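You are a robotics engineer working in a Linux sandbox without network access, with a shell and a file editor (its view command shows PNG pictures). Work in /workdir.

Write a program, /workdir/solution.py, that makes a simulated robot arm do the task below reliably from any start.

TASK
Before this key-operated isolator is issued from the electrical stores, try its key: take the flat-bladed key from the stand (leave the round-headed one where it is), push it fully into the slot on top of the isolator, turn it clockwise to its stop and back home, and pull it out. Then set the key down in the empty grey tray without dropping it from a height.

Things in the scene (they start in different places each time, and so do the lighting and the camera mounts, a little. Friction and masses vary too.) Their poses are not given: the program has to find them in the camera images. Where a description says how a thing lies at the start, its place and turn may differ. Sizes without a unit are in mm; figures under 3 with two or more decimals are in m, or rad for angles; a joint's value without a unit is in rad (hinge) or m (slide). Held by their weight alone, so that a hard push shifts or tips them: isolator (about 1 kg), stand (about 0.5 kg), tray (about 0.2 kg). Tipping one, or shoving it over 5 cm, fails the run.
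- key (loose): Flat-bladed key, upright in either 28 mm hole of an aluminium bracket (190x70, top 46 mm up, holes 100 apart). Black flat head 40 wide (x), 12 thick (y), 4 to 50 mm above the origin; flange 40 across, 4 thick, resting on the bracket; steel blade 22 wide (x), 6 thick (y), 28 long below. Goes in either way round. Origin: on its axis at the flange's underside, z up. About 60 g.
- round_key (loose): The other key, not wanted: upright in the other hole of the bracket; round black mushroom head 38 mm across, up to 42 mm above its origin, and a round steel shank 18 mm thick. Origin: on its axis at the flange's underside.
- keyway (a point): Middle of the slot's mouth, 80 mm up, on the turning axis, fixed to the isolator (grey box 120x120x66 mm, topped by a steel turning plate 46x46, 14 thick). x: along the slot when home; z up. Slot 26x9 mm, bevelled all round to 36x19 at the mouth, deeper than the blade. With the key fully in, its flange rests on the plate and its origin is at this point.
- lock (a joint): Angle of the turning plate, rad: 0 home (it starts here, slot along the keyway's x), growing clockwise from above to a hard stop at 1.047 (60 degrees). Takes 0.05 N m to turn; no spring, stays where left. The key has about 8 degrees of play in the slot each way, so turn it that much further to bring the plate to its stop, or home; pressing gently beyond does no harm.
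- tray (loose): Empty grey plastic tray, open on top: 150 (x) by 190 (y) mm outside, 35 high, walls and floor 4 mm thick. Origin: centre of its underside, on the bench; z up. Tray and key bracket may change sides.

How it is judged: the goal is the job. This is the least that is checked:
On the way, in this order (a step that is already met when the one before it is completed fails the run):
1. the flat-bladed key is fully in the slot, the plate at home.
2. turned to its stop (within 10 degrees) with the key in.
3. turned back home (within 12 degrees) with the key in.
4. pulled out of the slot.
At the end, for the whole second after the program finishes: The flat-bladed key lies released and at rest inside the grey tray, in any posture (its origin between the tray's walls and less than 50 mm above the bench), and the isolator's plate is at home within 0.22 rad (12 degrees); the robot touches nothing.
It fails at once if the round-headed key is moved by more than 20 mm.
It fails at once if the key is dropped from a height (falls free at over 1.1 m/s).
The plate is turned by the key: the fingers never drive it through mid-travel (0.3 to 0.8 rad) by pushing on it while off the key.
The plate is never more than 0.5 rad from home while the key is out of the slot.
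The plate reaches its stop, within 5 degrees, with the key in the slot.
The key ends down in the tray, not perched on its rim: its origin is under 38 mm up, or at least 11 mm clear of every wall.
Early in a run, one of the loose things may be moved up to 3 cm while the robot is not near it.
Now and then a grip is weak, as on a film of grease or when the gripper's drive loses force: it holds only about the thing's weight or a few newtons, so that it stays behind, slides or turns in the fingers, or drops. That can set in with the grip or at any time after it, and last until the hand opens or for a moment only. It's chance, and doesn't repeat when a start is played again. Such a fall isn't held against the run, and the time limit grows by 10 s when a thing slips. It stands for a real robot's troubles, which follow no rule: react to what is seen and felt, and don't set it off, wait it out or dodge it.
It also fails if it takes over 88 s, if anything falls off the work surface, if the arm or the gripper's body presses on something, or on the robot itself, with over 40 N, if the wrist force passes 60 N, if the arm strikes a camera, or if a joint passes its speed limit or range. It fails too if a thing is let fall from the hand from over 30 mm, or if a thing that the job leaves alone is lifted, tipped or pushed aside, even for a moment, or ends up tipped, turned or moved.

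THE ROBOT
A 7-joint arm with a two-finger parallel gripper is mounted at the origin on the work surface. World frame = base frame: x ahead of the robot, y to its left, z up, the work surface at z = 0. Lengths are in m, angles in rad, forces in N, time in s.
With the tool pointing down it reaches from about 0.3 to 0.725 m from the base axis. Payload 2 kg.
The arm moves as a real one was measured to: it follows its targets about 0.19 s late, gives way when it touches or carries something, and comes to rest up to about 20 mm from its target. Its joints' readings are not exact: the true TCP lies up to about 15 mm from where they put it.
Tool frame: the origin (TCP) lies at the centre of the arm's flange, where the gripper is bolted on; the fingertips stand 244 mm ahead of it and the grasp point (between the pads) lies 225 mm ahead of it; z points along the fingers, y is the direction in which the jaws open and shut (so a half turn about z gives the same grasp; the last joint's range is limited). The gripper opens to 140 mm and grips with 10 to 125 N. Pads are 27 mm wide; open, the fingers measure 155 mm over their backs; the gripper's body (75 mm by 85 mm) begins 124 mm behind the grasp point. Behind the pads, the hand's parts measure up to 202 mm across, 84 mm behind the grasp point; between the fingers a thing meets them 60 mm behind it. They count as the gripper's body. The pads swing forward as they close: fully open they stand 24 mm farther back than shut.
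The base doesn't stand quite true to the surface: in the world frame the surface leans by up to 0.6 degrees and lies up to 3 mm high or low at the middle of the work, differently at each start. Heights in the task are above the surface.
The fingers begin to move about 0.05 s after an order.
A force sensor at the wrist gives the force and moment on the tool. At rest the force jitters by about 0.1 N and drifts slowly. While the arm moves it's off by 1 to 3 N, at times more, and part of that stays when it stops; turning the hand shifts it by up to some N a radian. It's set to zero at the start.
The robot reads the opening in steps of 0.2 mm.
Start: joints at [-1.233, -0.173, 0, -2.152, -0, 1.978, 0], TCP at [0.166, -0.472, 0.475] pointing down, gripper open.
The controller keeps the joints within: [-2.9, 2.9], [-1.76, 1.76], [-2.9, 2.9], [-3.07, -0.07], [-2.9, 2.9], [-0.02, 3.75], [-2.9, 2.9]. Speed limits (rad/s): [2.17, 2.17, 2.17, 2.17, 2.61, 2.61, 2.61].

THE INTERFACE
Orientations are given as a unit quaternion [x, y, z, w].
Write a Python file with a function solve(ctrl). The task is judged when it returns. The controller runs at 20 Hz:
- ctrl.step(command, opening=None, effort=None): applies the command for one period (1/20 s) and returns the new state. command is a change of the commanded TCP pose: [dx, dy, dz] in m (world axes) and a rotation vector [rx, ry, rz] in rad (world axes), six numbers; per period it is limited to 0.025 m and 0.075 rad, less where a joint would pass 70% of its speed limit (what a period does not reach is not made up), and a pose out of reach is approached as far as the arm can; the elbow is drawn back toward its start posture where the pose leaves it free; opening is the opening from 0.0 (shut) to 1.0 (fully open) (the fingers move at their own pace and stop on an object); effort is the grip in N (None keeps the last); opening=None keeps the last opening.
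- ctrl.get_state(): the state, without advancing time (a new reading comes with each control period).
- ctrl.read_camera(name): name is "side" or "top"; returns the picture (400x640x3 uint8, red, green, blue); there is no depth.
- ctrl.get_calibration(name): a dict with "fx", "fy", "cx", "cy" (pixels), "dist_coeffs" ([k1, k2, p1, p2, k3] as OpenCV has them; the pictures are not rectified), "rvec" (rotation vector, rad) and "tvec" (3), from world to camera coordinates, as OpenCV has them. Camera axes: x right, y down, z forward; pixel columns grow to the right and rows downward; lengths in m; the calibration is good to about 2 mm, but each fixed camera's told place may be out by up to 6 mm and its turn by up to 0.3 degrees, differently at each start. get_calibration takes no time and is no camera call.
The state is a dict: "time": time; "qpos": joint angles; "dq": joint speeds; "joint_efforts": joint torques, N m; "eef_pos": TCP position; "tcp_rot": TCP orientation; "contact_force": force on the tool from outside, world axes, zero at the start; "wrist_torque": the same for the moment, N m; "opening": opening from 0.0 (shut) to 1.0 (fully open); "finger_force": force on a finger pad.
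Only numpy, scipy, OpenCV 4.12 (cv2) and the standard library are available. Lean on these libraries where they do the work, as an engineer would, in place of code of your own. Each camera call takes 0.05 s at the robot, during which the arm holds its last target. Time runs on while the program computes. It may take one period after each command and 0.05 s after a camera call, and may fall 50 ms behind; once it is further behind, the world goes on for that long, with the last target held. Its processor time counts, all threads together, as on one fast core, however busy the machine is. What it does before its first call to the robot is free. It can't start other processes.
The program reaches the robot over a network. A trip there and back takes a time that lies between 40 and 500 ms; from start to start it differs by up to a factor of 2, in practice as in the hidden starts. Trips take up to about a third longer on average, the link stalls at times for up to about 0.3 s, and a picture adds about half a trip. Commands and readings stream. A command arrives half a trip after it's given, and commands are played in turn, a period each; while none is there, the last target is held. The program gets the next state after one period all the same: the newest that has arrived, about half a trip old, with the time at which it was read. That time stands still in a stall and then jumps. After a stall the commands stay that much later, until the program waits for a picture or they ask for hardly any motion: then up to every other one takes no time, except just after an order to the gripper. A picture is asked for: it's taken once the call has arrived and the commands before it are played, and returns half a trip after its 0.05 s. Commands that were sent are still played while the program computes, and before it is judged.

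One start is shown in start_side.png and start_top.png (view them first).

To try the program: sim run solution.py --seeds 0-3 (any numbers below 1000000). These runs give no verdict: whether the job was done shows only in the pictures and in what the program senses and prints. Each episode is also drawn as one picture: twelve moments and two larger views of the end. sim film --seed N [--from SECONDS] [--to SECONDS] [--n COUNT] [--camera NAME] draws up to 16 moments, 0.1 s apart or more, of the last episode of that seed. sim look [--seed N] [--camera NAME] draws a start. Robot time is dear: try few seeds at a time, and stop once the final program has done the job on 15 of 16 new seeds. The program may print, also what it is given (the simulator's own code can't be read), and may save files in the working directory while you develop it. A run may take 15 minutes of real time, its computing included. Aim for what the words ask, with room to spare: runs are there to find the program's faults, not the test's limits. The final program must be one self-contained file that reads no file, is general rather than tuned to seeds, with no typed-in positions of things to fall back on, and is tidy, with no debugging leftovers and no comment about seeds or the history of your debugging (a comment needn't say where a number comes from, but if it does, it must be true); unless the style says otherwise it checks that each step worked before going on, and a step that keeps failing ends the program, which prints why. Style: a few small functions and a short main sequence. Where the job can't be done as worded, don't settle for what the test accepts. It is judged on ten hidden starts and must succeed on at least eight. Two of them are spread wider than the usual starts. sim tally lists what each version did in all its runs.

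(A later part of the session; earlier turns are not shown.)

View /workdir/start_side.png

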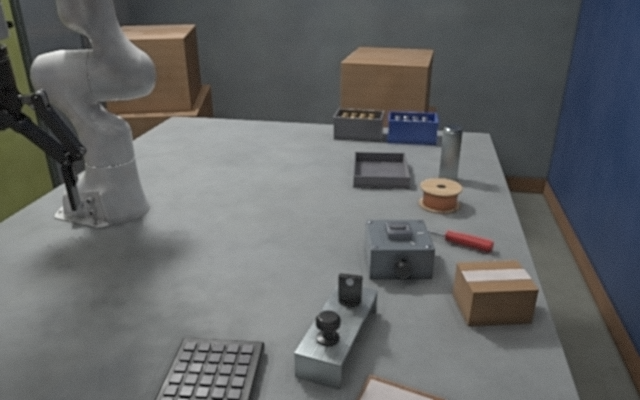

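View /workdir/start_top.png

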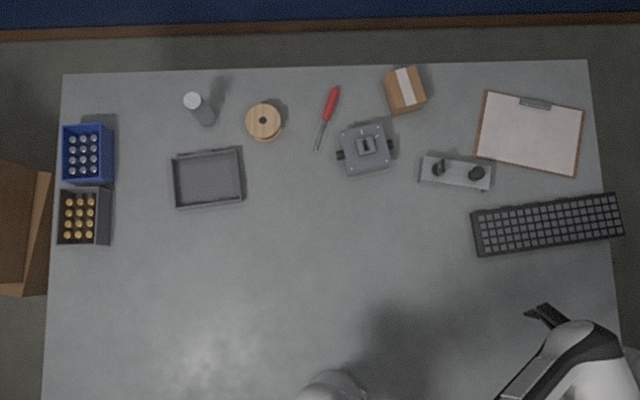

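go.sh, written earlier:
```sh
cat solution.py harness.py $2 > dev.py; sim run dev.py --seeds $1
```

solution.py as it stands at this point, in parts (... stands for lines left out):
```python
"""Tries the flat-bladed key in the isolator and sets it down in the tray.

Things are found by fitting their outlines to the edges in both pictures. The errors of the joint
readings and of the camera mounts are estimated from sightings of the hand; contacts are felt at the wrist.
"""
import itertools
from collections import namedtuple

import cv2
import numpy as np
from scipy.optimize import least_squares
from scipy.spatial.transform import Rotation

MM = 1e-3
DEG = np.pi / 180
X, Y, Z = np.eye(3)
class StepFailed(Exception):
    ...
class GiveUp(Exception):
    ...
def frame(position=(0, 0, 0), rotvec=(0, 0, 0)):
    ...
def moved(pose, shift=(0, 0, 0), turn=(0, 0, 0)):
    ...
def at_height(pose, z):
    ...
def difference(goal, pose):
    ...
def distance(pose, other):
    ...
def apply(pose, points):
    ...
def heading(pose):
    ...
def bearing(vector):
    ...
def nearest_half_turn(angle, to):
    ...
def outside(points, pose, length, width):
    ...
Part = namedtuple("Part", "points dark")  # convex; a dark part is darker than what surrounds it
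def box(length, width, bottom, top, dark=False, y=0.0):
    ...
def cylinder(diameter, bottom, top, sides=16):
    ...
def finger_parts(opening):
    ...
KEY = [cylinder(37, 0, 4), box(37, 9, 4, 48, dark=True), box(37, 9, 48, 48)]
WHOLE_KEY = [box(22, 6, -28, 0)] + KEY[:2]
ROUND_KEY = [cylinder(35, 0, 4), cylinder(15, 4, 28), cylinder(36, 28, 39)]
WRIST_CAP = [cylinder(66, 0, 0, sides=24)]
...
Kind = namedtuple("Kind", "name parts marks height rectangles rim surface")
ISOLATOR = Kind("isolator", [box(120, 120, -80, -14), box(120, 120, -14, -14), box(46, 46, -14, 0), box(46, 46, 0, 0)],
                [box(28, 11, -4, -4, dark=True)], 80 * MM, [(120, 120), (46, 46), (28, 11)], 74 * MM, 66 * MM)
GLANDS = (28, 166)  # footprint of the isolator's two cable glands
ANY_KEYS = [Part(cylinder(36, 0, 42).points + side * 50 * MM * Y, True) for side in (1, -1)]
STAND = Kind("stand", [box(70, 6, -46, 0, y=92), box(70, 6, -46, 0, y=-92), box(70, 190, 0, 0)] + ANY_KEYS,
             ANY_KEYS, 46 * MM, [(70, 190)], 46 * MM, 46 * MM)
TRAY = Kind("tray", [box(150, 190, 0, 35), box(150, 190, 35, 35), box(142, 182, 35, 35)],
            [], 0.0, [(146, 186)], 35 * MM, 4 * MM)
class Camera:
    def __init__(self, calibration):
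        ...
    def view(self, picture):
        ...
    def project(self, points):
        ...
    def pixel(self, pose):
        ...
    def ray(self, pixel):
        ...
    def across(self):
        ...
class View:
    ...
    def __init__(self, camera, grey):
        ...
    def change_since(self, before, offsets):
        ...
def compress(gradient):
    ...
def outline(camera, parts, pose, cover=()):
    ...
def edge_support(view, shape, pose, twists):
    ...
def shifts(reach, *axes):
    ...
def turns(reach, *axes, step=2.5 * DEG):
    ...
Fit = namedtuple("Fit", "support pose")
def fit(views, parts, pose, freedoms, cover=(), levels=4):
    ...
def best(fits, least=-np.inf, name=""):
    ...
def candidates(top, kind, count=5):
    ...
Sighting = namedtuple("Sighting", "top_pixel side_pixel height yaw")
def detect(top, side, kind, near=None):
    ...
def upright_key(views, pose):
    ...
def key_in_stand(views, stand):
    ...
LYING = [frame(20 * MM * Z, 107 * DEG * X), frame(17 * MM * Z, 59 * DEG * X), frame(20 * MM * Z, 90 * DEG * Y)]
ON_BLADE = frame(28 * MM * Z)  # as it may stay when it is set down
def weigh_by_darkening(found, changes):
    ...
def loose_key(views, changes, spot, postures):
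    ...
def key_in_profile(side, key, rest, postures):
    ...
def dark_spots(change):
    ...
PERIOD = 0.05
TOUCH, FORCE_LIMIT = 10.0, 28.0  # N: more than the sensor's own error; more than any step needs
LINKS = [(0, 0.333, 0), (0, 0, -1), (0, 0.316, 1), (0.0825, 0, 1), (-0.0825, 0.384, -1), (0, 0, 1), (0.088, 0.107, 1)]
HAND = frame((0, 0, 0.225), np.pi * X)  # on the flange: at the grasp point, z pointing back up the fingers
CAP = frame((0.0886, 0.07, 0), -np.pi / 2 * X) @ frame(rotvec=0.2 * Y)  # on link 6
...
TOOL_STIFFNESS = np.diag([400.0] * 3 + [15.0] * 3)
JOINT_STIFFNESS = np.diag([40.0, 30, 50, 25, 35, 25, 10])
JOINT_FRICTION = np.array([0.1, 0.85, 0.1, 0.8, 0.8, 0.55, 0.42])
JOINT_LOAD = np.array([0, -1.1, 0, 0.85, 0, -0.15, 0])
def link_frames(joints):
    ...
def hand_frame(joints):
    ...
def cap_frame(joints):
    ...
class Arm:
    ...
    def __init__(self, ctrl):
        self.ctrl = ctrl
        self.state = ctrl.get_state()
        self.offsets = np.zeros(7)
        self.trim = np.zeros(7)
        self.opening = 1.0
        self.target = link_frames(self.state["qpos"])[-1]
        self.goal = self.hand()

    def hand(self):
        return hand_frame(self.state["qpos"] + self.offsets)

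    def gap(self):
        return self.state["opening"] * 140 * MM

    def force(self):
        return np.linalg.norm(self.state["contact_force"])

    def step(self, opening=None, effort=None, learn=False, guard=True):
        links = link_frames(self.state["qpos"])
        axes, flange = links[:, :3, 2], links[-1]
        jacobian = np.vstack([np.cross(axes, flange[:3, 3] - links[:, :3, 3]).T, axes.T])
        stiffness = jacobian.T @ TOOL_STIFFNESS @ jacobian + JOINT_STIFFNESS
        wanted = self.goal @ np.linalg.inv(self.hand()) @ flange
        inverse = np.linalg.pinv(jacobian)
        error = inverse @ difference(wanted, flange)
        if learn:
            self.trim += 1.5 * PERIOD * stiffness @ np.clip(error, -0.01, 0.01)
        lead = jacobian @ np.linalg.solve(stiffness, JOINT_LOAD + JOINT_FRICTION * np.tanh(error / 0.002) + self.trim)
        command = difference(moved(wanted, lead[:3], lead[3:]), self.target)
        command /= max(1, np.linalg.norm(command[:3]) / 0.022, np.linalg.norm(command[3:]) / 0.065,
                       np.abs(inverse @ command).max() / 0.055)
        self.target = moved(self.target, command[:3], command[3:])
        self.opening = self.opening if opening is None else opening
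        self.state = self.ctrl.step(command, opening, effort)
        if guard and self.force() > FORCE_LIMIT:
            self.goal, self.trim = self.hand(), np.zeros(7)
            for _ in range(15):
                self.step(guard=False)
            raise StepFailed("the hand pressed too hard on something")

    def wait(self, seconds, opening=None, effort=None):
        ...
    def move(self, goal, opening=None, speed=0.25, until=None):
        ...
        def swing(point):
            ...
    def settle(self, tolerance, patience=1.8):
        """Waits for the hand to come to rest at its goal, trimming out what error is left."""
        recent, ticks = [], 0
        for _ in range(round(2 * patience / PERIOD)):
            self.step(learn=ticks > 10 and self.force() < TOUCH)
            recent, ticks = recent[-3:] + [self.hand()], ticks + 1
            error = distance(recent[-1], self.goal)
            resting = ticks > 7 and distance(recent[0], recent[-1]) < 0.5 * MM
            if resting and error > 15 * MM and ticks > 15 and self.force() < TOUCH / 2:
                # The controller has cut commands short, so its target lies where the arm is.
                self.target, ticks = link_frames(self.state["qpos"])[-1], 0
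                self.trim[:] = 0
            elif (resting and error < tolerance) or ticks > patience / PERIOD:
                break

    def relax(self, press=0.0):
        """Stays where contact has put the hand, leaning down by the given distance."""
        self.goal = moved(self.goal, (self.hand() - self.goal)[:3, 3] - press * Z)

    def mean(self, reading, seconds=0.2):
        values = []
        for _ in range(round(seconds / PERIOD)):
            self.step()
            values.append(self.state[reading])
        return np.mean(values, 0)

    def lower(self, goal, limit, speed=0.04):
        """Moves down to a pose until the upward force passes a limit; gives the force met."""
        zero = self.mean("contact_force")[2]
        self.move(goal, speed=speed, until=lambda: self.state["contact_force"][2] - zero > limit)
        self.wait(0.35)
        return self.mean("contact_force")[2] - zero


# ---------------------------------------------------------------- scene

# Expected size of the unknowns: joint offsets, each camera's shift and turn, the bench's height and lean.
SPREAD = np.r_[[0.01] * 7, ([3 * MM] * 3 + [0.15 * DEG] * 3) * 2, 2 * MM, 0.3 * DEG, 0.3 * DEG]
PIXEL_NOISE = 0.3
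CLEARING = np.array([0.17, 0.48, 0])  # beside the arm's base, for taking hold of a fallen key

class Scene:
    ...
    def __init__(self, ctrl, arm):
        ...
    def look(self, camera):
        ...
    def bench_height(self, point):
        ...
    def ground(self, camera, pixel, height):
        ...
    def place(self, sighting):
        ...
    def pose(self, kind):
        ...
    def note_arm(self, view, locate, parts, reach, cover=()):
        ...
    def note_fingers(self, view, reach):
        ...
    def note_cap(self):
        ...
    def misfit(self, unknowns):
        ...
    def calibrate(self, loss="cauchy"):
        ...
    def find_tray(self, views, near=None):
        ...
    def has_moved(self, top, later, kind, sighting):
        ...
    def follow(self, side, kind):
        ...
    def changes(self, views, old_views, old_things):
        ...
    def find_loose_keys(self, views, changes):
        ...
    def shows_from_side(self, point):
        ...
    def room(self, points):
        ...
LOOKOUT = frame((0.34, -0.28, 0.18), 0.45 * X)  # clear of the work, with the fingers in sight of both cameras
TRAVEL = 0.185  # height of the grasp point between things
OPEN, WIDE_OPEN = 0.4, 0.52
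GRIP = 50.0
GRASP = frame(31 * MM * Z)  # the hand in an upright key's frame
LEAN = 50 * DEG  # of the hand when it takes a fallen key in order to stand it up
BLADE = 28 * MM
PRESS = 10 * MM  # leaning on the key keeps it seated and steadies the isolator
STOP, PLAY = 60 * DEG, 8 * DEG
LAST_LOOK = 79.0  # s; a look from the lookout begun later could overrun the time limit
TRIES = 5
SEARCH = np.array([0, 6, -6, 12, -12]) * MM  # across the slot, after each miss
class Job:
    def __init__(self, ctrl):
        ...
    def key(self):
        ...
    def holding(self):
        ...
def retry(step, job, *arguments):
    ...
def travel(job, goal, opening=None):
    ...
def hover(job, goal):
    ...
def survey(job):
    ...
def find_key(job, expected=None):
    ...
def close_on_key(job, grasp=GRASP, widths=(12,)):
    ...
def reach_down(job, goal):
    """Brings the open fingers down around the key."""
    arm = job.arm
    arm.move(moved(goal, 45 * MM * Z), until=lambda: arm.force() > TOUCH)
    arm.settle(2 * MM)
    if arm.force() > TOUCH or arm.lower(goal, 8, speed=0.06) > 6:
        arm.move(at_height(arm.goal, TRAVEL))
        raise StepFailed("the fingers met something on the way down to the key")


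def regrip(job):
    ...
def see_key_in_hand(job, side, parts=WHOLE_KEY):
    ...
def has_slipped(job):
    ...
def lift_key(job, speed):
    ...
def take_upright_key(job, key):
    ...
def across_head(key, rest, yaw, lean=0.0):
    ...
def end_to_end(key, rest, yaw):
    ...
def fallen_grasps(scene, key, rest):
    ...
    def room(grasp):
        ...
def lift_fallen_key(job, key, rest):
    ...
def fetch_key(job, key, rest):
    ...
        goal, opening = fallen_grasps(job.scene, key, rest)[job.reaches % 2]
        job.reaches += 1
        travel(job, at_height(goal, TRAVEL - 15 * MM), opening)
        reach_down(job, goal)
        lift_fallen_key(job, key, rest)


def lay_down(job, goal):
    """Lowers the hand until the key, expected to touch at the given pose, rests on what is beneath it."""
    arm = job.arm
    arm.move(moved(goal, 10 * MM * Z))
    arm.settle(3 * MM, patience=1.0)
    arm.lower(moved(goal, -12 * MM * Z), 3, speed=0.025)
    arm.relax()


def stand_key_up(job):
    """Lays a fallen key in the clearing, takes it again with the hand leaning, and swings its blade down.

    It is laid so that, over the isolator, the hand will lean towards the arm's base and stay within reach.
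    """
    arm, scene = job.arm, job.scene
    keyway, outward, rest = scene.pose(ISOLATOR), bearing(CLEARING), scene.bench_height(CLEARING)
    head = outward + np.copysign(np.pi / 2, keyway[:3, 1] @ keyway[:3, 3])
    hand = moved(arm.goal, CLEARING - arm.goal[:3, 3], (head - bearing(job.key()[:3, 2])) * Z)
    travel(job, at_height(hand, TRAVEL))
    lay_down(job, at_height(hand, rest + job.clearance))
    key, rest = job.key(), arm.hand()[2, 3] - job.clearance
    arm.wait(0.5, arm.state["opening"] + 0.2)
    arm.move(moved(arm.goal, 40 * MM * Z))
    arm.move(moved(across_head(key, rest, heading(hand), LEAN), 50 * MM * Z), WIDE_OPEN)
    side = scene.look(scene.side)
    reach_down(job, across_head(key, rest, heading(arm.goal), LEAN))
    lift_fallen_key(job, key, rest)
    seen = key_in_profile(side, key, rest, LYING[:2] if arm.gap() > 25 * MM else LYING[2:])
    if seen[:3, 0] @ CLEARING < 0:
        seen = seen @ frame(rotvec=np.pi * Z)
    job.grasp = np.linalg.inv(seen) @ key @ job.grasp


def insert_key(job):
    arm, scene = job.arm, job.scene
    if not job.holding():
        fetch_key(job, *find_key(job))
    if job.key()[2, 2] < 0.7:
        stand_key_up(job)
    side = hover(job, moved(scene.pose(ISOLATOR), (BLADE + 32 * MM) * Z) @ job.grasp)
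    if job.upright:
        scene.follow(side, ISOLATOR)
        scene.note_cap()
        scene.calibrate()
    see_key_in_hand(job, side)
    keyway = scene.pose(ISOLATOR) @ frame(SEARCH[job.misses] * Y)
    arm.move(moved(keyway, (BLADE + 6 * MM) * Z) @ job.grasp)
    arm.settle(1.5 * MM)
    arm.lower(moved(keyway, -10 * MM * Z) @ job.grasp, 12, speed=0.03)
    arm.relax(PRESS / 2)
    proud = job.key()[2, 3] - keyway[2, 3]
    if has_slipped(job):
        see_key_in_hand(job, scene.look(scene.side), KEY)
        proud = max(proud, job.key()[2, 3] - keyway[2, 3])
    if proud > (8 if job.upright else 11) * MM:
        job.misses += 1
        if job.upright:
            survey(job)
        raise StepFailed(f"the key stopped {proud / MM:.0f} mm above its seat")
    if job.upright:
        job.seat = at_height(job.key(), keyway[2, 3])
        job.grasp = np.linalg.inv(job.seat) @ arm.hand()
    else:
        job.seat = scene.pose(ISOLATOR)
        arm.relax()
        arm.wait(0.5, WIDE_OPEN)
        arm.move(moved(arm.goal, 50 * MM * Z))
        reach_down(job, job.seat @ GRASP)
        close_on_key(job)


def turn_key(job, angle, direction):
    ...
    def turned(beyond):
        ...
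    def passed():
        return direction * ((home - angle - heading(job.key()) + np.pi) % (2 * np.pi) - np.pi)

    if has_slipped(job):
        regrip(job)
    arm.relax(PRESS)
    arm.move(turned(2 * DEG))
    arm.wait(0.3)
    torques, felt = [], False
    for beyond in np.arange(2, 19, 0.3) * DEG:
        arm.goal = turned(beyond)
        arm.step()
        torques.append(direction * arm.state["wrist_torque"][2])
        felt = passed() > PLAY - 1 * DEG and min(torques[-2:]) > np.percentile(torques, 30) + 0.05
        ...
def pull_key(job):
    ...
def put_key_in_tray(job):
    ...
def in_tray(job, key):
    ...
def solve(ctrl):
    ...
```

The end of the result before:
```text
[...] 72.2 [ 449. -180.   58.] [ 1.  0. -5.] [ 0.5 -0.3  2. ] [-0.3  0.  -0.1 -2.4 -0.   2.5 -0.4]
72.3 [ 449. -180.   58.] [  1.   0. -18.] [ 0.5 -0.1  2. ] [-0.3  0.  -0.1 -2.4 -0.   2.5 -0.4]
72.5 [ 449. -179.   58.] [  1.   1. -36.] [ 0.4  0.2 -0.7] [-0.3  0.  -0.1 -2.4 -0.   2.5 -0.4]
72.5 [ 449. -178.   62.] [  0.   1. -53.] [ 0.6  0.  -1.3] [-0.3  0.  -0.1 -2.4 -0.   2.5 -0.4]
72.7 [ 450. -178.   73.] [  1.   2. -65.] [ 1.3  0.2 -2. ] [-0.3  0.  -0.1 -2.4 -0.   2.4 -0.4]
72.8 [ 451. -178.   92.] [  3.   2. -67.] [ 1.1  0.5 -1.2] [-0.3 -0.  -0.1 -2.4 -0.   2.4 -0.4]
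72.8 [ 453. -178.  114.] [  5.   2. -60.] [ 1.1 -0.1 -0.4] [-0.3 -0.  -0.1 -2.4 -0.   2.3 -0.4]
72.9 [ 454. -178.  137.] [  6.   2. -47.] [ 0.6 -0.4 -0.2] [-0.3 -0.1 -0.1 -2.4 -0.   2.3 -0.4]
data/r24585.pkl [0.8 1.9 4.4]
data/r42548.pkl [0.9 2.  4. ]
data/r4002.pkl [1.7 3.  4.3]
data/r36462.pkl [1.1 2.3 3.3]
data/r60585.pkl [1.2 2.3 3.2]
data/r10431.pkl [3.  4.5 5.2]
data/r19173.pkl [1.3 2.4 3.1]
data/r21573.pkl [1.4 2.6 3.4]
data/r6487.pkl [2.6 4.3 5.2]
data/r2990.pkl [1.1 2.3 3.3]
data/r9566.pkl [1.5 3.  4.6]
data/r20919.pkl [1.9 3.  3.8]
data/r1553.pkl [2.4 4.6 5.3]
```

```bash
cd /workdir; python3 - <<'E'
s=open('solution.py').read()
def rep(a,b):
    global s
    assert s.count(a)>=1,a
    s=s.replace(a,b)
def block(a,b,new):
    global s
    i=s.index(a);j=s.index(b,i+1);s=s[:i]+new+s[j:]
rep('''    def force(self):
        return np.linalg.norm(self.state["contact_force"])
''','''    def force(self):
        """The force on the hand, without the spikes of first contact."""
        return np.median([state["contact_force"] for state in self.history], 0)

    def presses(self, level):
        return np.linalg.norm(self.force()) > level
''')
rep("        self.opening = 1.0\n","        self.opening = 1.0\n        self.history = deque([self.state], 3)\n")
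rep("from collections import namedtuple","from collections import deque, namedtuple")
rep("        if guard and self.force() > FORCE_LIMIT:","        if self.state[\"time\"] > self.history[-1][\"time\"]:\n            self.history.append(self.state)\n        if guard and self.presses(FORCE_LIMIT):")
rep("self.force() < TOUCH / 2","not self.presses(TOUCH / 2)");rep("self.force() < TOUCH","not self.presses(TOUCH)");rep("arm.force() > TOUCH","arm.presses(TOUCH)")
block("    def mean(self","# ---------------------------------------------------------------- scene",'''    def lower(self, goal, limit, speed):
        """Moves down to a pose until the upward force passes a limit; gives the force met."""
        zero = self.force()[2]
        self.move(goal, speed=speed, until=lambda: self.force()[2] - zero > limit)
        self.wait(0.55)
        return self.force()[2] - zero


''')
block("def lay_down","def stand_key_up",'''def lay_down(arm, goal):
    """Lowers the hand until the key, expected to touch at the given pose, is felt to rest on something."""
    arm.move(moved(goal, 14 * MM * Z), speed=0.12)
    arm.settle(3 * MM, patience=0.8)
    for depth in (12 * MM, 18 * MM, 24 * MM):
        if arm.lower(moved(goal, -depth * Z), 4, speed=0.025) > 2:
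            return arm.relax()
    raise StepFailed("the key was not felt to touch down")


''')
rep("lay_down(job, ","lay_down(arm, ")
rep("(BLADE + 6 * MM)","(BLADE + 9 * MM)")
rep("passed() > PLAY - 1 * DEG","passed() > PLAY")
open('solution.py','w').write(s)
E
sed -n '/^# -* scene/,$p' solution.py; wc -l solution.py; awk 'length>120' solution.py
```

```bash
cd /workdir; sh go.sh 20-27 | grep -v 'find_key\|drawn'
```

```text
# ---------------------------------------------------------------- scene

# Expected size of the unknowns: joint offsets, each camera's shift and turn, the bench's height and lean.
SPREAD = np.r_[[0.01] * 7, ([3 * MM] * 3 + [0.15 * DEG] * 3) * 2, 2 * MM, 0.3 * DEG, 0.3 * DEG]
PIXEL_NOISE = 0.3
CLEARING = np.array([0.17, 0.48, 0])  # beside the arm's base, for taking hold of a fallen key


class Scene:
    """What has been seen, and the calibration that makes all sightings agree."""

    def __init__(self, ctrl, arm):
        self.ctrl, self.arm = ctrl, arm
        self.top, self.side = Camera(ctrl.get_calibration("top")), Camera(ctrl.get_calibration("side"))
        self.unknowns = np.zeros(len(SPREAD))
        self.bench = np.zeros(3)
        self.things = {}
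        self.arm_sightings = []

    def look(self, camera):
        view = camera.view(self.ctrl.read_camera("top" if camera is self.top else "side"))
        self.arm.state = self.ctrl.get_state()
        return view

    def bench_height(self, point):
        return self.bench @ (1, point[0] - 0.55, point[1])

    def ground(self, camera, pixel, height):
        """The point at a height above the bench that a pixel shows."""
        origin, ray = camera.ray(pixel)
        point = origin
        for _ in range(3):
            point = origin + ray * (height + self.bench_height(point) - origin[2]) / ray[2]
        return point

    def place(self, sighting):
        return frame(self.ground(self.top, sighting.top_pixel, sighting.height), sighting.yaw * Z)

    def pose(self, kind):
        return self.place(self.things[kind.name])

    def note_arm(self, view, locate, parts, reach, cover=()):
        """Records where a view shows a part of the arm; true if it showed clearly."""
        joints = self.arm.state["qpos"]
        found = fit([view], parts, locate(joints + self.arm.offsets), shifts(reach, *view.camera.across()), cover)
        if found.support > 3:
            self.arm_sightings.append((view.camera, locate, joints, view.camera.pixel(found.pose)))
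        return found.support > 3

    def note_fingers(self, view, reach):
        pads, links = finger_parts(self.arm.state["opening"])
        return self.note_arm(view, hand_frame, pads, reach, links)

    def note_cap(self):
        self.note_arm(self.look(self.top), cap_frame, WRIST_CAP, 12 * MM)

    def misfit(self, unknowns):
        """Adopts the unknowns (in units of their spread) and gives the weighted residuals."""
        self.arm.offsets, top, side, self.bench = np.split(unknowns * SPREAD, (7, 13, 19))
        self.top.pose = frame(top[:3], top[3:]) @ self.top.told
        self.side.pose = frame(side[:3], side[3:]) @ self.side.told
        errors = [camera.pixel(locate(joints + self.arm.offsets)) - pixel
                  for camera, locate, joints, pixel in self.arm_sightings]
        errors += [weight * (self.side.pixel(self.pose(kind)) - self.things[kind.name].side_pixel)
                   for kind, weight in ((ISOLATOR, 1), (STAND, 0.5))]
        return np.r_[np.ravel(errors) / PIXEL_NOISE, unknowns]

    def calibrate(self, loss="cauchy"):
        self.unknowns = least_squares(self.misfit, self.unknowns, loss=loss, f_scale=3, ftol=1e-3, max_nfev=12).x
        self.misfit(self.unknowns)

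    def find_tray(self, views, near=None):
        """Uses both calibrated views at once, as from above the tray's shadows pass for its walls."""
        rough = best((fit(views, TRAY.parts, guess, shifts(36 * MM, X, Y), levels=1)
                      for guess in (candidates(views[0], TRAY) if near is None else [near])), 1.5, "the tray")
        pose = fit(views, TRAY.parts, rough.pose, shifts(4 * MM, X, Y) + turns(5 * DEG, Z)).pose
        self.things[TRAY.name] = Sighting(self.top.pixel(pose), self.side.pixel(pose), TRAY.height, heading(pose))

    def has_moved(self, top, later, kind, sighting):
        poses = [fit([view], kind.parts + kind.marks, self.place(sighting), shifts(30 * MM, X, Y)).pose
                 for view in (top, later)]
        return distance(*poses) > 2 * MM

    def follow(self, side, kind):
        """Updates a thing from a side view if it has been moved; gives the distance."""
        old, pose = self.things[kind.name], self.pose(kind)
        pixel = self.side.pixel(fit([side], kind.parts, pose, shifts(36 * MM, X, Y), levels=5).pose)
        if np.linalg.norm(pixel - old.side_pixel) < 0.6:
            return 0.0
        shift = self.ground(self.side, pixel, kind.height) - self.ground(self.side, old.side_pixel, kind.height)
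        found = fit([side], kind.parts, moved(pose, shift), shifts(4 * MM, X, Y) + turns(10 * DEG, Z))
        self.things[kind.name] = Sighting(self.top.pixel(moved(pose, shift)), pixel, kind.height, heading(found.pose))
        return np.linalg.norm(shift)

    def changes(self, views, old_views, old_things):
        """What is new in each view, apart from things having been moved."""
        moves = [np.subtract(self.things[name][:2], old[:2]) for name, old in old_things.items()]
        moves = np.array([np.zeros((2, 2))] + [move for move in moves if np.linalg.norm(move[0]) > 1])
        return [view.change_since(old, moves[:, i]) for i, (view, old) in enumerate(zip(views, old_views))]

    def find_loose_keys(self, views, changes):
        """Fits of the key wherever the bench has darkened, each with the height of what it would rest on."""
        found = []
        pixels = [pixel for pixel in dark_spots(changes[0]) if self.ground(self.top, pixel, 0)[0] > 0.25
                  or np.linalg.norm(self.ground(self.top, pixel, 0) - CLEARING) < 0.1]
        for pixel in pixels[:3]:
            for kind in (ISOLATOR, STAND, TRAY, None):
                spot = self.ground(self.top, pixel, (kind.surface if kind else 0) + 15 * MM) - 15 * MM * Z
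                if kind is None or outside(spot, self.pose(kind), *kind.rectangles[0]) < 0:
                    count = 2 if self.shows_from_side(spot + 8 * MM * Z) else 1
                    postures = LYING + [ON_BLADE] if kind is TRAY else LYING
                    found.append((loose_key(views[:count], changes[:count], spot, postures), spot[2]))
                    break
        return found

    def shows_from_side(self, point):
        sight = np.linspace(point, self.side.ray((0, 0))[0], 200)
        return not any(np.any((outside(sight, self.pose(kind), *kind.rectangles[0]) < 10 * MM) & (sight[:, 2] < kind.surface))
                       for kind in (ISOLATOR, STAND))

    def room(self, points):
        """The least distance from the points to the things that stand higher than they are."""
        footprints = [(kind, kind.rectangles[0]) for kind in (ISOLATOR, STAND, TRAY)] + [(ISOLATOR, GLANDS)]
        return min((outside(points, self.pose(kind), *size).min() for kind, size in footprints
                    if kind.rim > points[:, 2].min() + 10 * MM), default=1.0)


# ---------------------------------------------------------------- the job

LOOKOUT = frame((0.34, -0.28, 0.18), 0.45 * X)  # clear of the work, with the fingers in sight of both cameras
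TRAVEL = 0.185  # height of the grasp point between things
OPEN, WIDE_OPEN = 0.4, 0.52
GRIP = 50.0
GRASP = frame(31 * MM * Z)  # the hand in an upright key's frame
LEAN = 50 * DEG  # of the hand when it takes a fallen key in order to stand it up
BLADE = 28 * MM
PRESS = 10 * MM  # leaning on the key keeps it seated and steadies the isolator
STOP, PLAY = 60 * DEG, 8 * DEG
LAST_LOOK = 79.0  # s; a look from the lookout begun later could overrun the time limit
TRIES = 5
SEARCH = np.array([0, 6, -6, 12, -12]) * MM  # across the slot, after each miss


class Job:
    def __init__(self, ctrl):
        self.arm = Arm(ctrl)
        self.scene = Scene(ctrl, self.arm)
        self.views = None  # from the lookout, until they are used
        self.before = None  # the views and sightings with the key still in the stand
        self.hole = None  # the fit of the key there, in the stand's frame
        self.taken = False
        self.seat = None  # the key's pose in the slot
        self.grasp = GRASP  # the hand in the key's frame
        self.upright = True  # whether the key was taken standing, by the flats of its head
        self.clearance = 0.0  # of the grasp point above what a fallen key lay on
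        self.misses = 0  # of the slot
        self.reaches = 0  # for a fallen key

    def key(self):
        return self.arm.hand() @ np.linalg.inv(self.grasp)

    def holding(self):
        return self.arm.opening == 0 and self.arm.gap() > 7 * MM


def retry(step, job, *arguments):
    for _ in range(TRIES):
        try:
            return step(job, *arguments)
        except StepFailed as reason:
            print(f"{step.__name__}: {reason}")
    raise GiveUp(f"{step.__name__} failed {TRIES} times")


def travel(job, goal, opening=None):
    """Rises to travel height if need be, then goes to a pose; stops if the key is lost on the way."""
    arm, carrying = job.arm, job.holding()
    if arm.goal[2, 3] < TRAVEL - 25 * MM:
        arm.move(at_height(arm.goal, TRAVEL))
    if arm.move(goal, opening, until=lambda: carrying and not job.holding()):
        raise StepFailed("the key has left the hand")


def hover(job, goal):
    """Goes to a pose and gives the side view of it."""
    travel(job, goal)
    job.arm.settle(5 * MM)
    return job.scene.look(job.scene.side)


def survey(job):
    """Finds the things from the lookout; the first time, it calibrates on the fingers too."""
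    scene = job.scene
    travel(job, LOOKOUT, None if job.holding() else OPEN)
    job.arm.settle(10 * MM)
    views = [scene.look(scene.top), scene.look(scene.side)]
    later = scene.look(scene.top)
    near = {name: scene.place(thing) for name, thing in scene.things.items() if job.taken and not job.holding()}
    things = {kind.name: detect(*views, kind, near.get(kind.name)) for kind in (ISOLATOR, STAND)}
    for kind in (ISOLATOR, STAND):
        if scene.has_moved(views[0], later, kind, things[kind.name]):
            raise StepFailed(f"the {kind.name} moved between the pictures")
    scene.things.update(things)
    if not scene.arm_sightings:
        if not all([scene.note_fingers(view, 26 * MM) for view in views]):
            scene.arm_sightings.clear()
            raise StepFailed("the fingers are not to be seen")
        scene.calibrate("soft_l1")
    scene.find_tray(views, near.get(TRAY.name))
    job.views = None if job.holding() else views


def find_key(job, expected=None):
    """The key's pose, and the height of what it rests on (None if it stands in its hole or the slot).

    A fit near the expected pose is preferred to a somewhat better one elsewhere.
    """
    scene = job.scene
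    if job.views is None:
        survey(job)
    views, job.views = job.views, None
    stand = scene.pose(STAND)
    if not job.taken:
        found = best([key_in_stand(views, stand)], 1.8, "the key")
        job.before, job.hole = (views, dict(scene.things)), Fit(found.support, np.linalg.inv(stand) @ found.pose)
        return found.pose, None
    found = upright_key(views, stand @ job.hole.pose)
    if found.support > 0.75 * job.hole.support:
        return found.pose, None
    changes = scene.changes(views, *job.before)
    in_slot = weigh_by_darkening(upright_key(views, scene.pose(ISOLATOR)), changes[1:])
    places = [(in_slot, None)] + scene.find_loose_keys(views, changes)
    found, rest = max(places, key=lambda place: place[0].support
                      * (2 if expected is not None and distance(place[0].pose, expected) < 80 * MM else 1))
    return best([found], 1.2, "the key").pose, rest


def close_on_key(job, grasp=GRASP, widths=(12,)):
    """Closes the fingers on one of the key's widths (mm), a second time if the grip has no force."""
    arm = job.arm
    opening, wide = arm.opening, arm.gap()
    for again in (True, False):
        arm.wait(0.5, 0.0, GRIP)
        for _ in range(20):
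            gap = arm.gap()
            arm.wait(0.15)
            if abs(arm.gap() - gap) < 0.3 * MM and gap < wide - 3 * MM:
                break
        if not again or arm.state["finger_force"] > GRIP / 2:
            break
        print("close_on_key: the grip is weak")
        arm.wait(0.7, opening)
    arm.relax()
    job.grasp, job.upright = grasp, grasp is GRASP
    if not any(-4 - width / 10 < gap / MM - width < 4 for width in widths):
        arm.wait(0.5, opening)
        raise StepFailed(f"the fingers closed to {gap / MM:.0f} mm, not on the key")


def reach_down(job, goal):
    """Brings the open fingers down around the key."""
    arm = job.arm
    arm.move(moved(goal, 45 * MM * Z), until=lambda: arm.presses(TOUCH))
    arm.settle(2 * MM)
    if arm.presses(TOUCH) or arm.lower(goal, 8, speed=0.06) > 6:
        arm.move(at_height(arm.goal, TRAVEL))
        raise StepFailed("the fingers met something on the way down to the key")


def regrip(job):
    """Lets go of the key in the slot and takes it afresh."""
    arm = job.arm
    arm.wait(0.6, OPEN)
    arm.move(frame(job.seat[:3, 3], heading(arm.goal) * Z) @ GRASP)
    arm.settle(2 * MM)
    close_on_key(job)


def see_key_in_hand(job, side, parts=WHOLE_KEY):
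    """Measures how a key that was taken upright sits between the pads, where it can slide and swing."""
    if not job.holding():
        raise StepFailed("the key has left the hand")
    if not job.upright:
        return
    hand = job.arm.hand()
    key = hand @ np.linalg.inv(GRASP)
    fingers = [Part(apply(GRASP, part.points), True) for part in sum(finger_parts(job.arm.state["opening"]), [])]
    sliding = shifts(14 * MM, hand[:3, 0]) + shifts(24 * MM, hand[:3, 2])
    straight = fit([side], parts, key, sliding, fingers)
    swung = fit([side], parts, key, sliding + turns(30 * DEG, hand[:3, 1], step=6 * DEG), fingers)
    job.grasp = np.linalg.inv(swung.pose if swung.support > 1.2 * straight.support else straight.pose) @ hand


def has_slipped(job):
    """Whether the grip has lost force, or the key has slid or swung."""
    slip = difference(job.grasp, GRASP)
    return (not job.holding() or job.arm.state["finger_force"] < GRIP / 2
            or np.abs(slip[[0, 2]]).max() > 6 * MM or abs(slip[4]) > 6 * DEG)


def lift_key(job, speed):
    job.arm.relax()
    job.arm.move(at_height(job.arm.goal, TRAVEL), speed=speed)
    if not job.holding():
        raise StepFailed("the key stayed behind")


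def take_upright_key(job, key):
    """Takes the key from the stand or the slot, refining the calibration just above it."""
    scene = job.scene
    sighting = Sighting(scene.top.pixel(key), None, key[2, 3] - scene.bench_height(key[:3, 3]), heading(key))
    side = hover(job, moved(key, 75 * MM * Z) @ GRASP)
    if not job.taken and scene.follow(side, STAND) > 4 * MM:
        raise StepFailed("the stand has been moved")
    scene.note_fingers(side, 8 * MM)
    scene.note_cap()
    scene.calibrate()
    key = scene.place(sighting)
    reach_down(job, key @ GRASP)
    close_on_key(job)
    job.taken = True
    lift_key(job, 0.08)


def across_head(key, rest, yaw, lean=0.0):
    """The hand's pose across a fallen key's head, at a heading near yaw and leaning away from the blade."""
    axis = bearing(key[:3, 2])
    tips = apply(key, 22 * MM * Z)
    tips[2] = rest + (3 + 13.5 * np.sin(lean)) * MM
    hinge = np.array([-np.sin(axis), np.cos(axis), 0])
    return moved(frame(tips, nearest_half_turn(axis, yaw) * Z), turn=lean * hinge) @ frame(19 * MM * Z)


def end_to_end(key, rest, yaw):
    """The hand's pose with a pad at each end of a fallen key, at a heading near yaw."""
    return at_height(frame(apply(key, 11 * MM * Z), nearest_half_turn(bearing(key[:3, 2]) + np.pi / 2, yaw) * Z),
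                     rest + 17 * MM)


def fallen_grasps(scene, key, rest):
    """Hand poses and openings for a fallen key: across its head first, unless that leaves the fingers less room."""
    def room(grasp):
        pose, opening = grasp
        swept = np.vstack([box(30, share * (140 * opening + 26), -19, -19).points for share in (0.3, 0.65, 1)])
        return min(scene.room(apply(pose, swept)), 5 * MM)

    yaw = bearing(key[:3, 3])
    return sorted([(across_head(key, rest, yaw), WIDE_OPEN), (end_to_end(key, rest, yaw), 0.7)], key=room, reverse=True)


def lift_fallen_key(job, key, rest):
    arm = job.arm
    close_on_key(job, np.linalg.inv(key) @ arm.hand(), (76,) if arm.opening > WIDE_OPEN else (12, 40))
    job.clearance = arm.hand()[2, 3] - rest
    lift_key(job, 0.15)


def fetch_key(job, key, rest):
    """Gets the key into the hand from wherever it was found."""
    if rest is None or key[2, 2] > 0.9:
        take_upright_key(job, frame(key[:3, 3], nearest_half_turn(heading(key), 0) * Z))
    else:
        goal, opening = fallen_grasps(job.scene, key, rest)[job.reaches % 2]
        job.reaches += 1
        travel(job, at_height(goal, TRAVEL - 15 * MM), opening)
        reach_down(job, goal)
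        lift_fallen_key(job, key, rest)


def lay_down(arm, goal):
    """Lowers the hand until the key, expected to touch at the given pose, is felt to rest on something."""
    arm.move(moved(goal, 14 * MM * Z), speed=0.12)
    arm.settle(3 * MM, patience=0.8)
    for depth in (12 * MM, 18 * MM, 24 * MM):
        if arm.lower(moved(goal, -depth * Z), 4, speed=0.025) > 2:
            return arm.relax()
    raise StepFailed("the key was not felt to touch down")


def stand_key_up(job):
    """Lays a fallen key in the clearing, takes it again with the hand leaning, and swings its blade down.

    It is laid so that, over the isolator, the hand will lean towards the arm's base and stay within reach.
    """
    arm, scene = job.arm, job.scene
    keyway, outward, rest = scene.pose(ISOLATOR), bearing(CLEARING), scene.bench_height(CLEARING)
    head = outward + np.copysign(np.pi / 2, keyway[:3, 1] @ keyway[:3, 3])
    hand = moved(arm.goal, CLEARING - arm.goal[:3, 3], (head - bearing(job.key()[:3, 2])) * Z)
    travel(job, at_height(hand, TRAVEL))
    lay_down(arm, at_height(hand, rest + job.clearance))
    key, rest = job.key(), arm.hand()[2, 3] - job.clearance
    arm.wait(0.5, arm.state["opening"] + 0.2)
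    arm.move(moved(arm.goal, 40 * MM * Z))
    arm.move(moved(across_head(key, rest, heading(hand), LEAN), 50 * MM * Z), WIDE_OPEN)
    side = scene.look(scene.side)
    reach_down(job, across_head(key, rest, heading(arm.goal), LEAN))
    lift_fallen_key(job, key, rest)
    seen = key_in_profile(side, key, rest, LYING[:2] if arm.gap() > 25 * MM else LYING[2:])
    if seen[:3, 0] @ CLEARING < 0:
        seen = seen @ frame(rotvec=np.pi * Z)
    job.grasp = np.linalg.inv(seen) @ key @ job.grasp


def insert_key(job):
    arm, scene = job.arm, job.scene
    if not job.holding():
        fetch_key(job, *find_key(job))
    if job.key()[2, 2] < 0.7:
        stand_key_up(job)
    side = hover(job, moved(scene.pose(ISOLATOR), (BLADE + 32 * MM) * Z) @ job.grasp)
    if job.upright:
        scene.follow(side, ISOLATOR)
        scene.note_cap()
        scene.calibrate()
    see_key_in_hand(job, side)
    keyway = scene.pose(ISOLATOR) @ frame(SEARCH[job.misses] * Y)
    arm.move(moved(keyway, (BLADE + 9 * MM) * Z) @ job.grasp)
    arm.settle(1.5 * MM)
    arm.lower(moved(keyway, -10 * MM * Z) @ job.grasp, 12, speed=0.03)
    arm.relax(PRESS / 2)
    proud = job.key()[2, 3] - keyway[2, 3]
    if has_slipped(job):
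        see_key_in_hand(job, scene.look(scene.side), KEY)
        proud = max(proud, job.key()[2, 3] - keyway[2, 3])
    if proud > (8 if job.upright else 11) * MM:
        job.misses += 1
        if job.upright:
            survey(job)
        raise StepFailed(f"the key stopped {proud / MM:.0f} mm above its seat")
    if job.upright:
        job.seat = at_height(job.key(), keyway[2, 3])
        job.grasp = np.linalg.inv(job.seat) @ arm.hand()
    else:
        job.seat = scene.pose(ISOLATOR)
        arm.relax()
        arm.wait(0.5, WIDE_OPEN)
        arm.move(moved(arm.goal, 50 * MM * Z))
        reach_down(job, job.seat @ GRASP)
        close_on_key(job)


def turn_key(job, angle, direction):
    """Turns the key until the plate's end of travel, expected at the given clockwise angle, is felt."""
    arm = job.arm
    home = heading(job.scene.pose(ISOLATOR))

    def turned(beyond):
        key = arm.goal @ np.linalg.inv(job.grasp)
        return moved(key, turn=(home - angle - direction * beyond - heading(key)) * Z) @ job.grasp

    def passed():
        return direction * ((home - angle - heading(job.key()) + np.pi) % (2 * np.pi) - np.pi)

    if has_slipped(job):
        regrip(job)
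    arm.relax(PRESS)
    arm.move(turned(2 * DEG))
    arm.wait(0.3)
    torques, felt = [], False
    for beyond in np.arange(2, 19, 0.3) * DEG:
        arm.goal = turned(beyond)
        arm.step()
        torques.append(direction * arm.state["wrist_torque"][2])
        felt = passed() > PLAY and min(torques[-2:]) > np.percentile(torques, 30) + 0.05
        if felt:
            break
    firm = job.holding() and arm.gap() < 12.5 * MM
    arm.move(turned(passed() - PLAY))
    if not (felt and firm):
        regrip(job)
        raise StepFailed("no stop was felt" if firm else "the key twisted in the fingers")


def pull_key(job):
    """Pulls the key out of the slot, taking it afresh if it slips or stays behind."""
    if not job.holding():
        return fetch_key(job, *find_key(job))
    if has_slipped(job):
        regrip(job)
    lift_key(job, 0.06)


def put_key_in_tray(job):
    arm, scene = job.arm, job.scene
    if not job.holding():
        key, rest = find_key(job)
        if in_tray(job, key):
            return
        fetch_key(job, key, rest)
    side = hover(job, at_height(scene.pose(TRAY), TRAVEL))
    scene.follow(side, TRAY)
    see_key_in_hand(job, side)
    floor = moved(scene.pose(TRAY), 4 * MM * Z)
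    lay_down(arm, moved(floor, BLADE * Z) @ job.grasp if job.upright else moved(floor, job.clearance * Z))
    for opening in arm.state["opening"] + np.linspace(0, 0.45 if job.upright else 0.2, 20):
        arm.step(opening)
    arm.wait(0.3)
    arm.move(at_height(arm.goal, TRAVEL), speed=0.1)
    if arm.state["time"] > LAST_LOOK:
        print("No time is left to look at the key in the tray.")
    elif not in_tray(job, find_key(job, floor)[0]):
        raise StepFailed("the key is not in the tray")


def in_tray(job, key):
    return outside(key[:3, 3], job.scene.pose(TRAY), 142, 182) < 0


def solve(ctrl):
    job = Job(ctrl)
    try:
        retry(survey, job)
        retry(insert_key, job)
        retry(turn_key, job, STOP, 1)
        retry(turn_key, job, 0.0, -1)
        retry(pull_key, job)
        retry(put_key_in_tray, job)
        print("Done: the key turned the plate to its stop and back, and is in the tray.")
    except GiveUp as reason:
        print("Stopped:", reason)
1014 solution.py
        return not any(np.any((outside(sight, self.pose(kind), *kind.rectangles[0]) < 10 * MM) & (sight[:, 2] < kind.surface))
```

```text
seed 20: ran (41.48 s, 1.97 s of it while the program computed)
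  peaks (forces smoothed over 0.04 s; joint_speed as a share of its limit): {'wrist_N': 11.85, 'joint_speed': 0.42}
  printed:
      3.0 survey [[0.56, -0.06], [0.41, 0.23], [0.47, -0.26]]
     10.5   lower -0.1 [ 0.1 -0.4 -0.5] 
     11.2 close_on_key gap 10.7 ff 50
     15.1   moved isolator 19.9 [-8.5  1.6] 3.4
     15.3 see_key_in_hand [-1.2 -0.5 -0. ]
     19.2   lower 4.6 [-0.1  0.5 10. ] 
     19.2 insert_key key-keyway [ 0.1  0.5  0.   0.2 -6.7 -1.7] F [-2.2 -1.1  4.1] dq [ 2.9  5.6  6.4 -5.9  9.7 -3.6  0. ] res 0.3 n 5
     23.8 turn_key 75.8 None
     27.6 turn_key -9.6 None
     28.8 pull_key 
     31.4   moved tray 4.1 [-0.7  1.3] 0.0
     31.4 see_key_in_hand [-1.3 -0.5  0. ]
     34.9   lower 7.4 [-0.1  1.1 11.8] 
     39.7 survey [[0.55, -0.06], [0.42, 0.23], [0.47, -0.26]]
     39.7 put_key_in_tray 
    Done: the key turned the plate to its stop and back, and is in the tray.
     39.7 end data/r1861.pkl
seed 21: ran (43.13 s, 2.08 s of it while the program computed)
  peaks (forces smoothed over 0.04 s; joint_speed as a share of its limit): {'wrist_N': 10.78, 'joint_speed': 0.52}
  printed:
      3.2 survey [[0.62, -0.11], [0.51, 0.37], [0.61, -0.37]]
     13.2   lower -0.1 [ 0.1 -0.4  1. ] 
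     13.8 close_on_key gap 10.7 ff 51
     18.6 see_key_in_hand [ 6.2 -0.   0. ]
     21.9   lower 6.1 [ 0.4  0.1 12.1] 
     22.1 see_key_in_hand [ 4.  -1.3  0. ]
     22.1 insert_key key-keyway [-1.5  1.1  0.  -0.7 -3.6  4.8] F [-2.1  0.1  7.6] dq [ 2.3  1.3  4.  -9.1  9.6 -4.   0. ] res 0.2 n 5
     25.9 turn_key 71.2 None
     29.6 turn_key -10.7 None
     30.8 pull_key 
     32.9   moved tray 21.9 [13.6  2.3] -0.3
     32.9 see_key_in_hand [ 6.5 -2.3 -0. ]
     36.1   lower 6.3 [-0.2  0.3 13.7] 
     41.3 survey [[0.62, -0.11], [0.51, 0.37], [0.63, -0.37]]
     41.3 put_key_in_tray 
    Done: the key turned the plate to its stop and back, and is in the tray.
     41.3 end data/r4533.pkl
seed 22: ran (43.67 s, 1.89 s of it while the program computed)
  peaks (forces smoothed over 0.04 s; joint_speed as a share of its limit): {'wrist_N': 8.19, 'joint_speed': 0.42}
  printed:
      3.2 survey [[0.65, 0.08], [0.45, 0.33], [0.56, -0.16]]
     12.6   lower 0.0 [0.2 0.5 0.5] 
     13.2 close_on_key gap 10.7 ff 50
     17.4   moved isolator 17.5 [-4.  -2.7] 0.9
     17.6 see_key_in_hand [ 1.5  1.  -0. ]
     21.3   lower 5.6 [ 0.3 -2.3 11.7] 
     21.3 insert_key key-keyway [ 0.4 -2.3  0.   2.  -5.  -1.2] F [-0.3 -1.8  5.1] dq [ 3.7  1.5  0.8 -6.  13.5 -7.1 -0. ] res 0.1 n 5
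     25.5 turn_key 73.5 None
     29.3 turn_key -9.9 None
     30.5 pull_key 
     33.3   moved tray 1.3 [0.7 0. ] -0.3
     33.3 see_key_in_hand [1.3 1.  0. ]
     36.6   lower 6.7 [ 0.6  0.4 13.8] 
     41.9 survey [[0.65, 0.1], [0.45, 0.34], [0.56, -0.16]]
     41.9 put_key_in_tray 
    Done: the key turned the plate to its stop and back, and is in the tray.
     41.9 end data/r21769.pkl
seed 23: ran (42.32 s, 1.85 s of it while the program computed)
  peaks (forces smoothed over 0.04 s; joint_speed as a share of its limit): {'wrist_N': 13.11, 'joint_speed': 0.42}
  printed:
      2.9 survey [[0.49, -0.0], [0.59, -0.2], [0.51, 0.39]]
     10.1   lower -0.6 [-0.7 -0.4  1. ] 
     10.9 close_on_key gap 10.7 ff 50
     14.9 see_key_in_hand [-2.5  2.5  0. ]
     18.3   lower 7.8 [ 0.4 -0.6 11.6] 
     18.3 insert_key key-keyway [ 0.6 -0.6  0.   0.4 -4.7  0.5] F [-3.3  1.5  6.9] dq [-0.7  6.5  1.4 -9.2 16.  -1.3 -0. ] res 0.3 n 5
     22.6 turn_key 74.0 None
     26.3 turn_key -9.6 None
     27.6 pull_key 
     30.4   moved tray 17.0 [-4.9  1. ] 0.3
     30.4 see_key_in_hand [-3.   3.3 -0. ]
     33.7   lower 6.8 [ 1.  -0.7 13.1] 
     40.6 survey [[0.49, -0.0], [0.6, -0.2], [0.5, 0.39]]
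     40.6 put_key_in_tray 
    Done: the key turned the plate to its stop and back, and is in the tray.
     40.6 end data/r32427.pkl
seed 24: ran (42.51 s, 1.75 s of it while the program computed)
  peaks (forces smoothed over 0.04 s; joint_speed as a share of its limit): {'wrist_N': 8.4, 'joint_speed': 0.46}
  printed:
      3.1 survey [[0.5, -0.1], [0.61, -0.25], [0.62, 0.34]]
     10.0   lower 0.0 [-0.3  0.5 -0.3] 
     10.6 close_on_key gap 10.7 ff 51
     14.2   moved isolator 23.6 [11.2  1.5] 0.0
     14.4 see_key_in_hand [ 2.7  5.3 -0. ]
     17.9   lower 7.1 [ 1.5 -1.1 13.4] 
     17.9 insert_key key-keyway [ 1.7 -1.1  0.  -2.4 -7.4  2.4] F [-1.3 -0.8  6.4] dq [ 0.9  2.1  5.1 -8.8 10.3 -3.3 -0. ] res 0.4 n 5
     21.9 turn_key 72.0 None
     25.7 turn_key -9.7 None
     27.0 pull_key 
     30.9   moved tray 6.8 [ 0.5 -0.8] 0.3
     30.9 see_key_in_hand [-1.   1.5  0. ]
     34.0   lower 7.2 [ 0.1  0.7 15.2] 
     40.8 survey [[0.53, -0.1], [0.62, -0.25], [0.62, 0.35]]
     40.8 put_key_in_tray 
    Done: the key turned the plate to its stop and back, and is in the tray.
     40.8 end data/r14664.pkl
seed 25: ran (40.38 s, 1.86 s of it while the program computed)
  peaks (forces smoothed over 0.04 s; joint_speed as a share of its limit): {'wrist_N': 8.84, 'joint_speed': 0.42}
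  printed:
      3.1 survey [[0.61, 0.02], [0.44, -0.19], [0.41, 0.15]]
      9.5   lower -0.4 [-0.7 -0.3  0.7] 
     10.3 close_on_key gap 10.7 ff 51
     14.6 see_key_in_hand [1. 1. 0.]
     18.1   lower 7.0 [ 1.7 -1.7 11.9] 
     18.1 insert_key key-keyway [ 1.9 -1.8  0.  -3.2 -6.  -5.2] F [-1.6 -0.4  6.7] dq [  0.6  -4.2   7.1 -14.1  10.2  -5.3   0. ] res 0.2 n 5
     22.2 turn_key 73.0 None
     25.7 turn_key -9.2 None
     27.0 pull_key 
     29.2   moved tray 22.6 [-3.4 -3.2] 0.6
     29.2 see_key_in_hand [ 1.5  3.8 -0. ]
     32.4   lower 8.9 [ 4.   0.4 15.6] 
     38.6 survey [[0.61, 0.02], [0.44, -0.18], [0.4, 0.18]]
     38.6 put_key_in_tray 
    Done: the key turned the plate to its stop and back, and is in the tray.
     38.6 end data/r28312.pkl
seed 26: ran (42.14 s, 2.65 s of it while the program computed)
  peaks (forces smoothed over 0.04 s; joint_speed as a share of its limit): {'wrist_N': 13.76, 'joint_speed': 0.51}
  printed:
    survey: the isolator moved between the pictures
      4.7 survey [[0.46, 0.04], [0.44, 0.34], [0.47, -0.22]]
     12.9   lower 0.3 [-0.3 -0.8  0.4] 
     13.5 close_on_key gap 10.5 ff 50
     17.6 see_key_in_hand [ 0.3  1.  -0. ]
     20.7   lower 6.5 [ 0.1  0.5 11. ] 
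     20.7 insert_key key-keyway [ 0.3  0.5  0.   1.  -4.9 -0.8] F [-1.2 -0.3  5.5] dq [-3.4  5.4  7.6 -7.8 19.2 -4.6 -0. ] res 0.5 n 5
     24.8 turn_key 72.6 None
     28.5 turn_key -9.9 None
     29.7 pull_key 
     32.2   moved tray 2.2 [-0.   0.7] 0.3
     32.2 see_key_in_hand [ 0.2 -0.5  0. ]
     35.5   lower 7.3 [ 0.9  0.8 12.5] 
     40.4 survey [[0.47, 0.04], [0.45, 0.34], [0.48, -0.22]]
     40.4 put_key_in_tray 
    Done: the key turned the plate to its stop and back, and is in the tray.
     40.4 end data/r30715.pkl
seed 27: ran (41.28 s, 1.76 s of it while the program computed)
  peaks (forces smoothed over 0.04 s; joint_speed as a share of its limit): {'wrist_N': 10.54, 'joint_speed': 0.41}
  printed:
      3.0 survey [[0.63, 0.09], [0.56, -0.27], [0.57, 0.35]]
      9.3   lower -0.2 [-0.1  1.  -0.7] 
     10.0 close_on_key gap 10.7 ff 50
     14.2   moved isolator 21.3 [4.9 3.2] 0.3
     14.4 see_key_in_hand [-0.2 -1.5  0. ]
     17.7   lower 5.1 [ 1.2 -0.6  8.6] 
     17.7 insert_key key-keyway [ 1.3 -0.6  0.  -0.2 -2.1 -3.2] F [-1.3  1.2  4.1] dq [ 5.5  9.6 -1.9 -2.7 12.5 -5.8  0. ] res 0.2 n 5
     22.0 turn_key 73.9 None
     25.6 turn_key -9.8 None
     26.8 pull_key 
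     29.3 see_key_in_hand [-2.   1.3 -0. ]
     32.6   lower 6.0 [ 1.5 -0.3 13.3] 
     39.6 survey [[0.65, 0.08], [0.56, -0.27], [0.57, 0.36]]
     39.6 put_key_in_tray 
    Done: the key turned the plate to its stop and back, and is in the tray.
     39.6 end data/r17261.pkl
8 run
```

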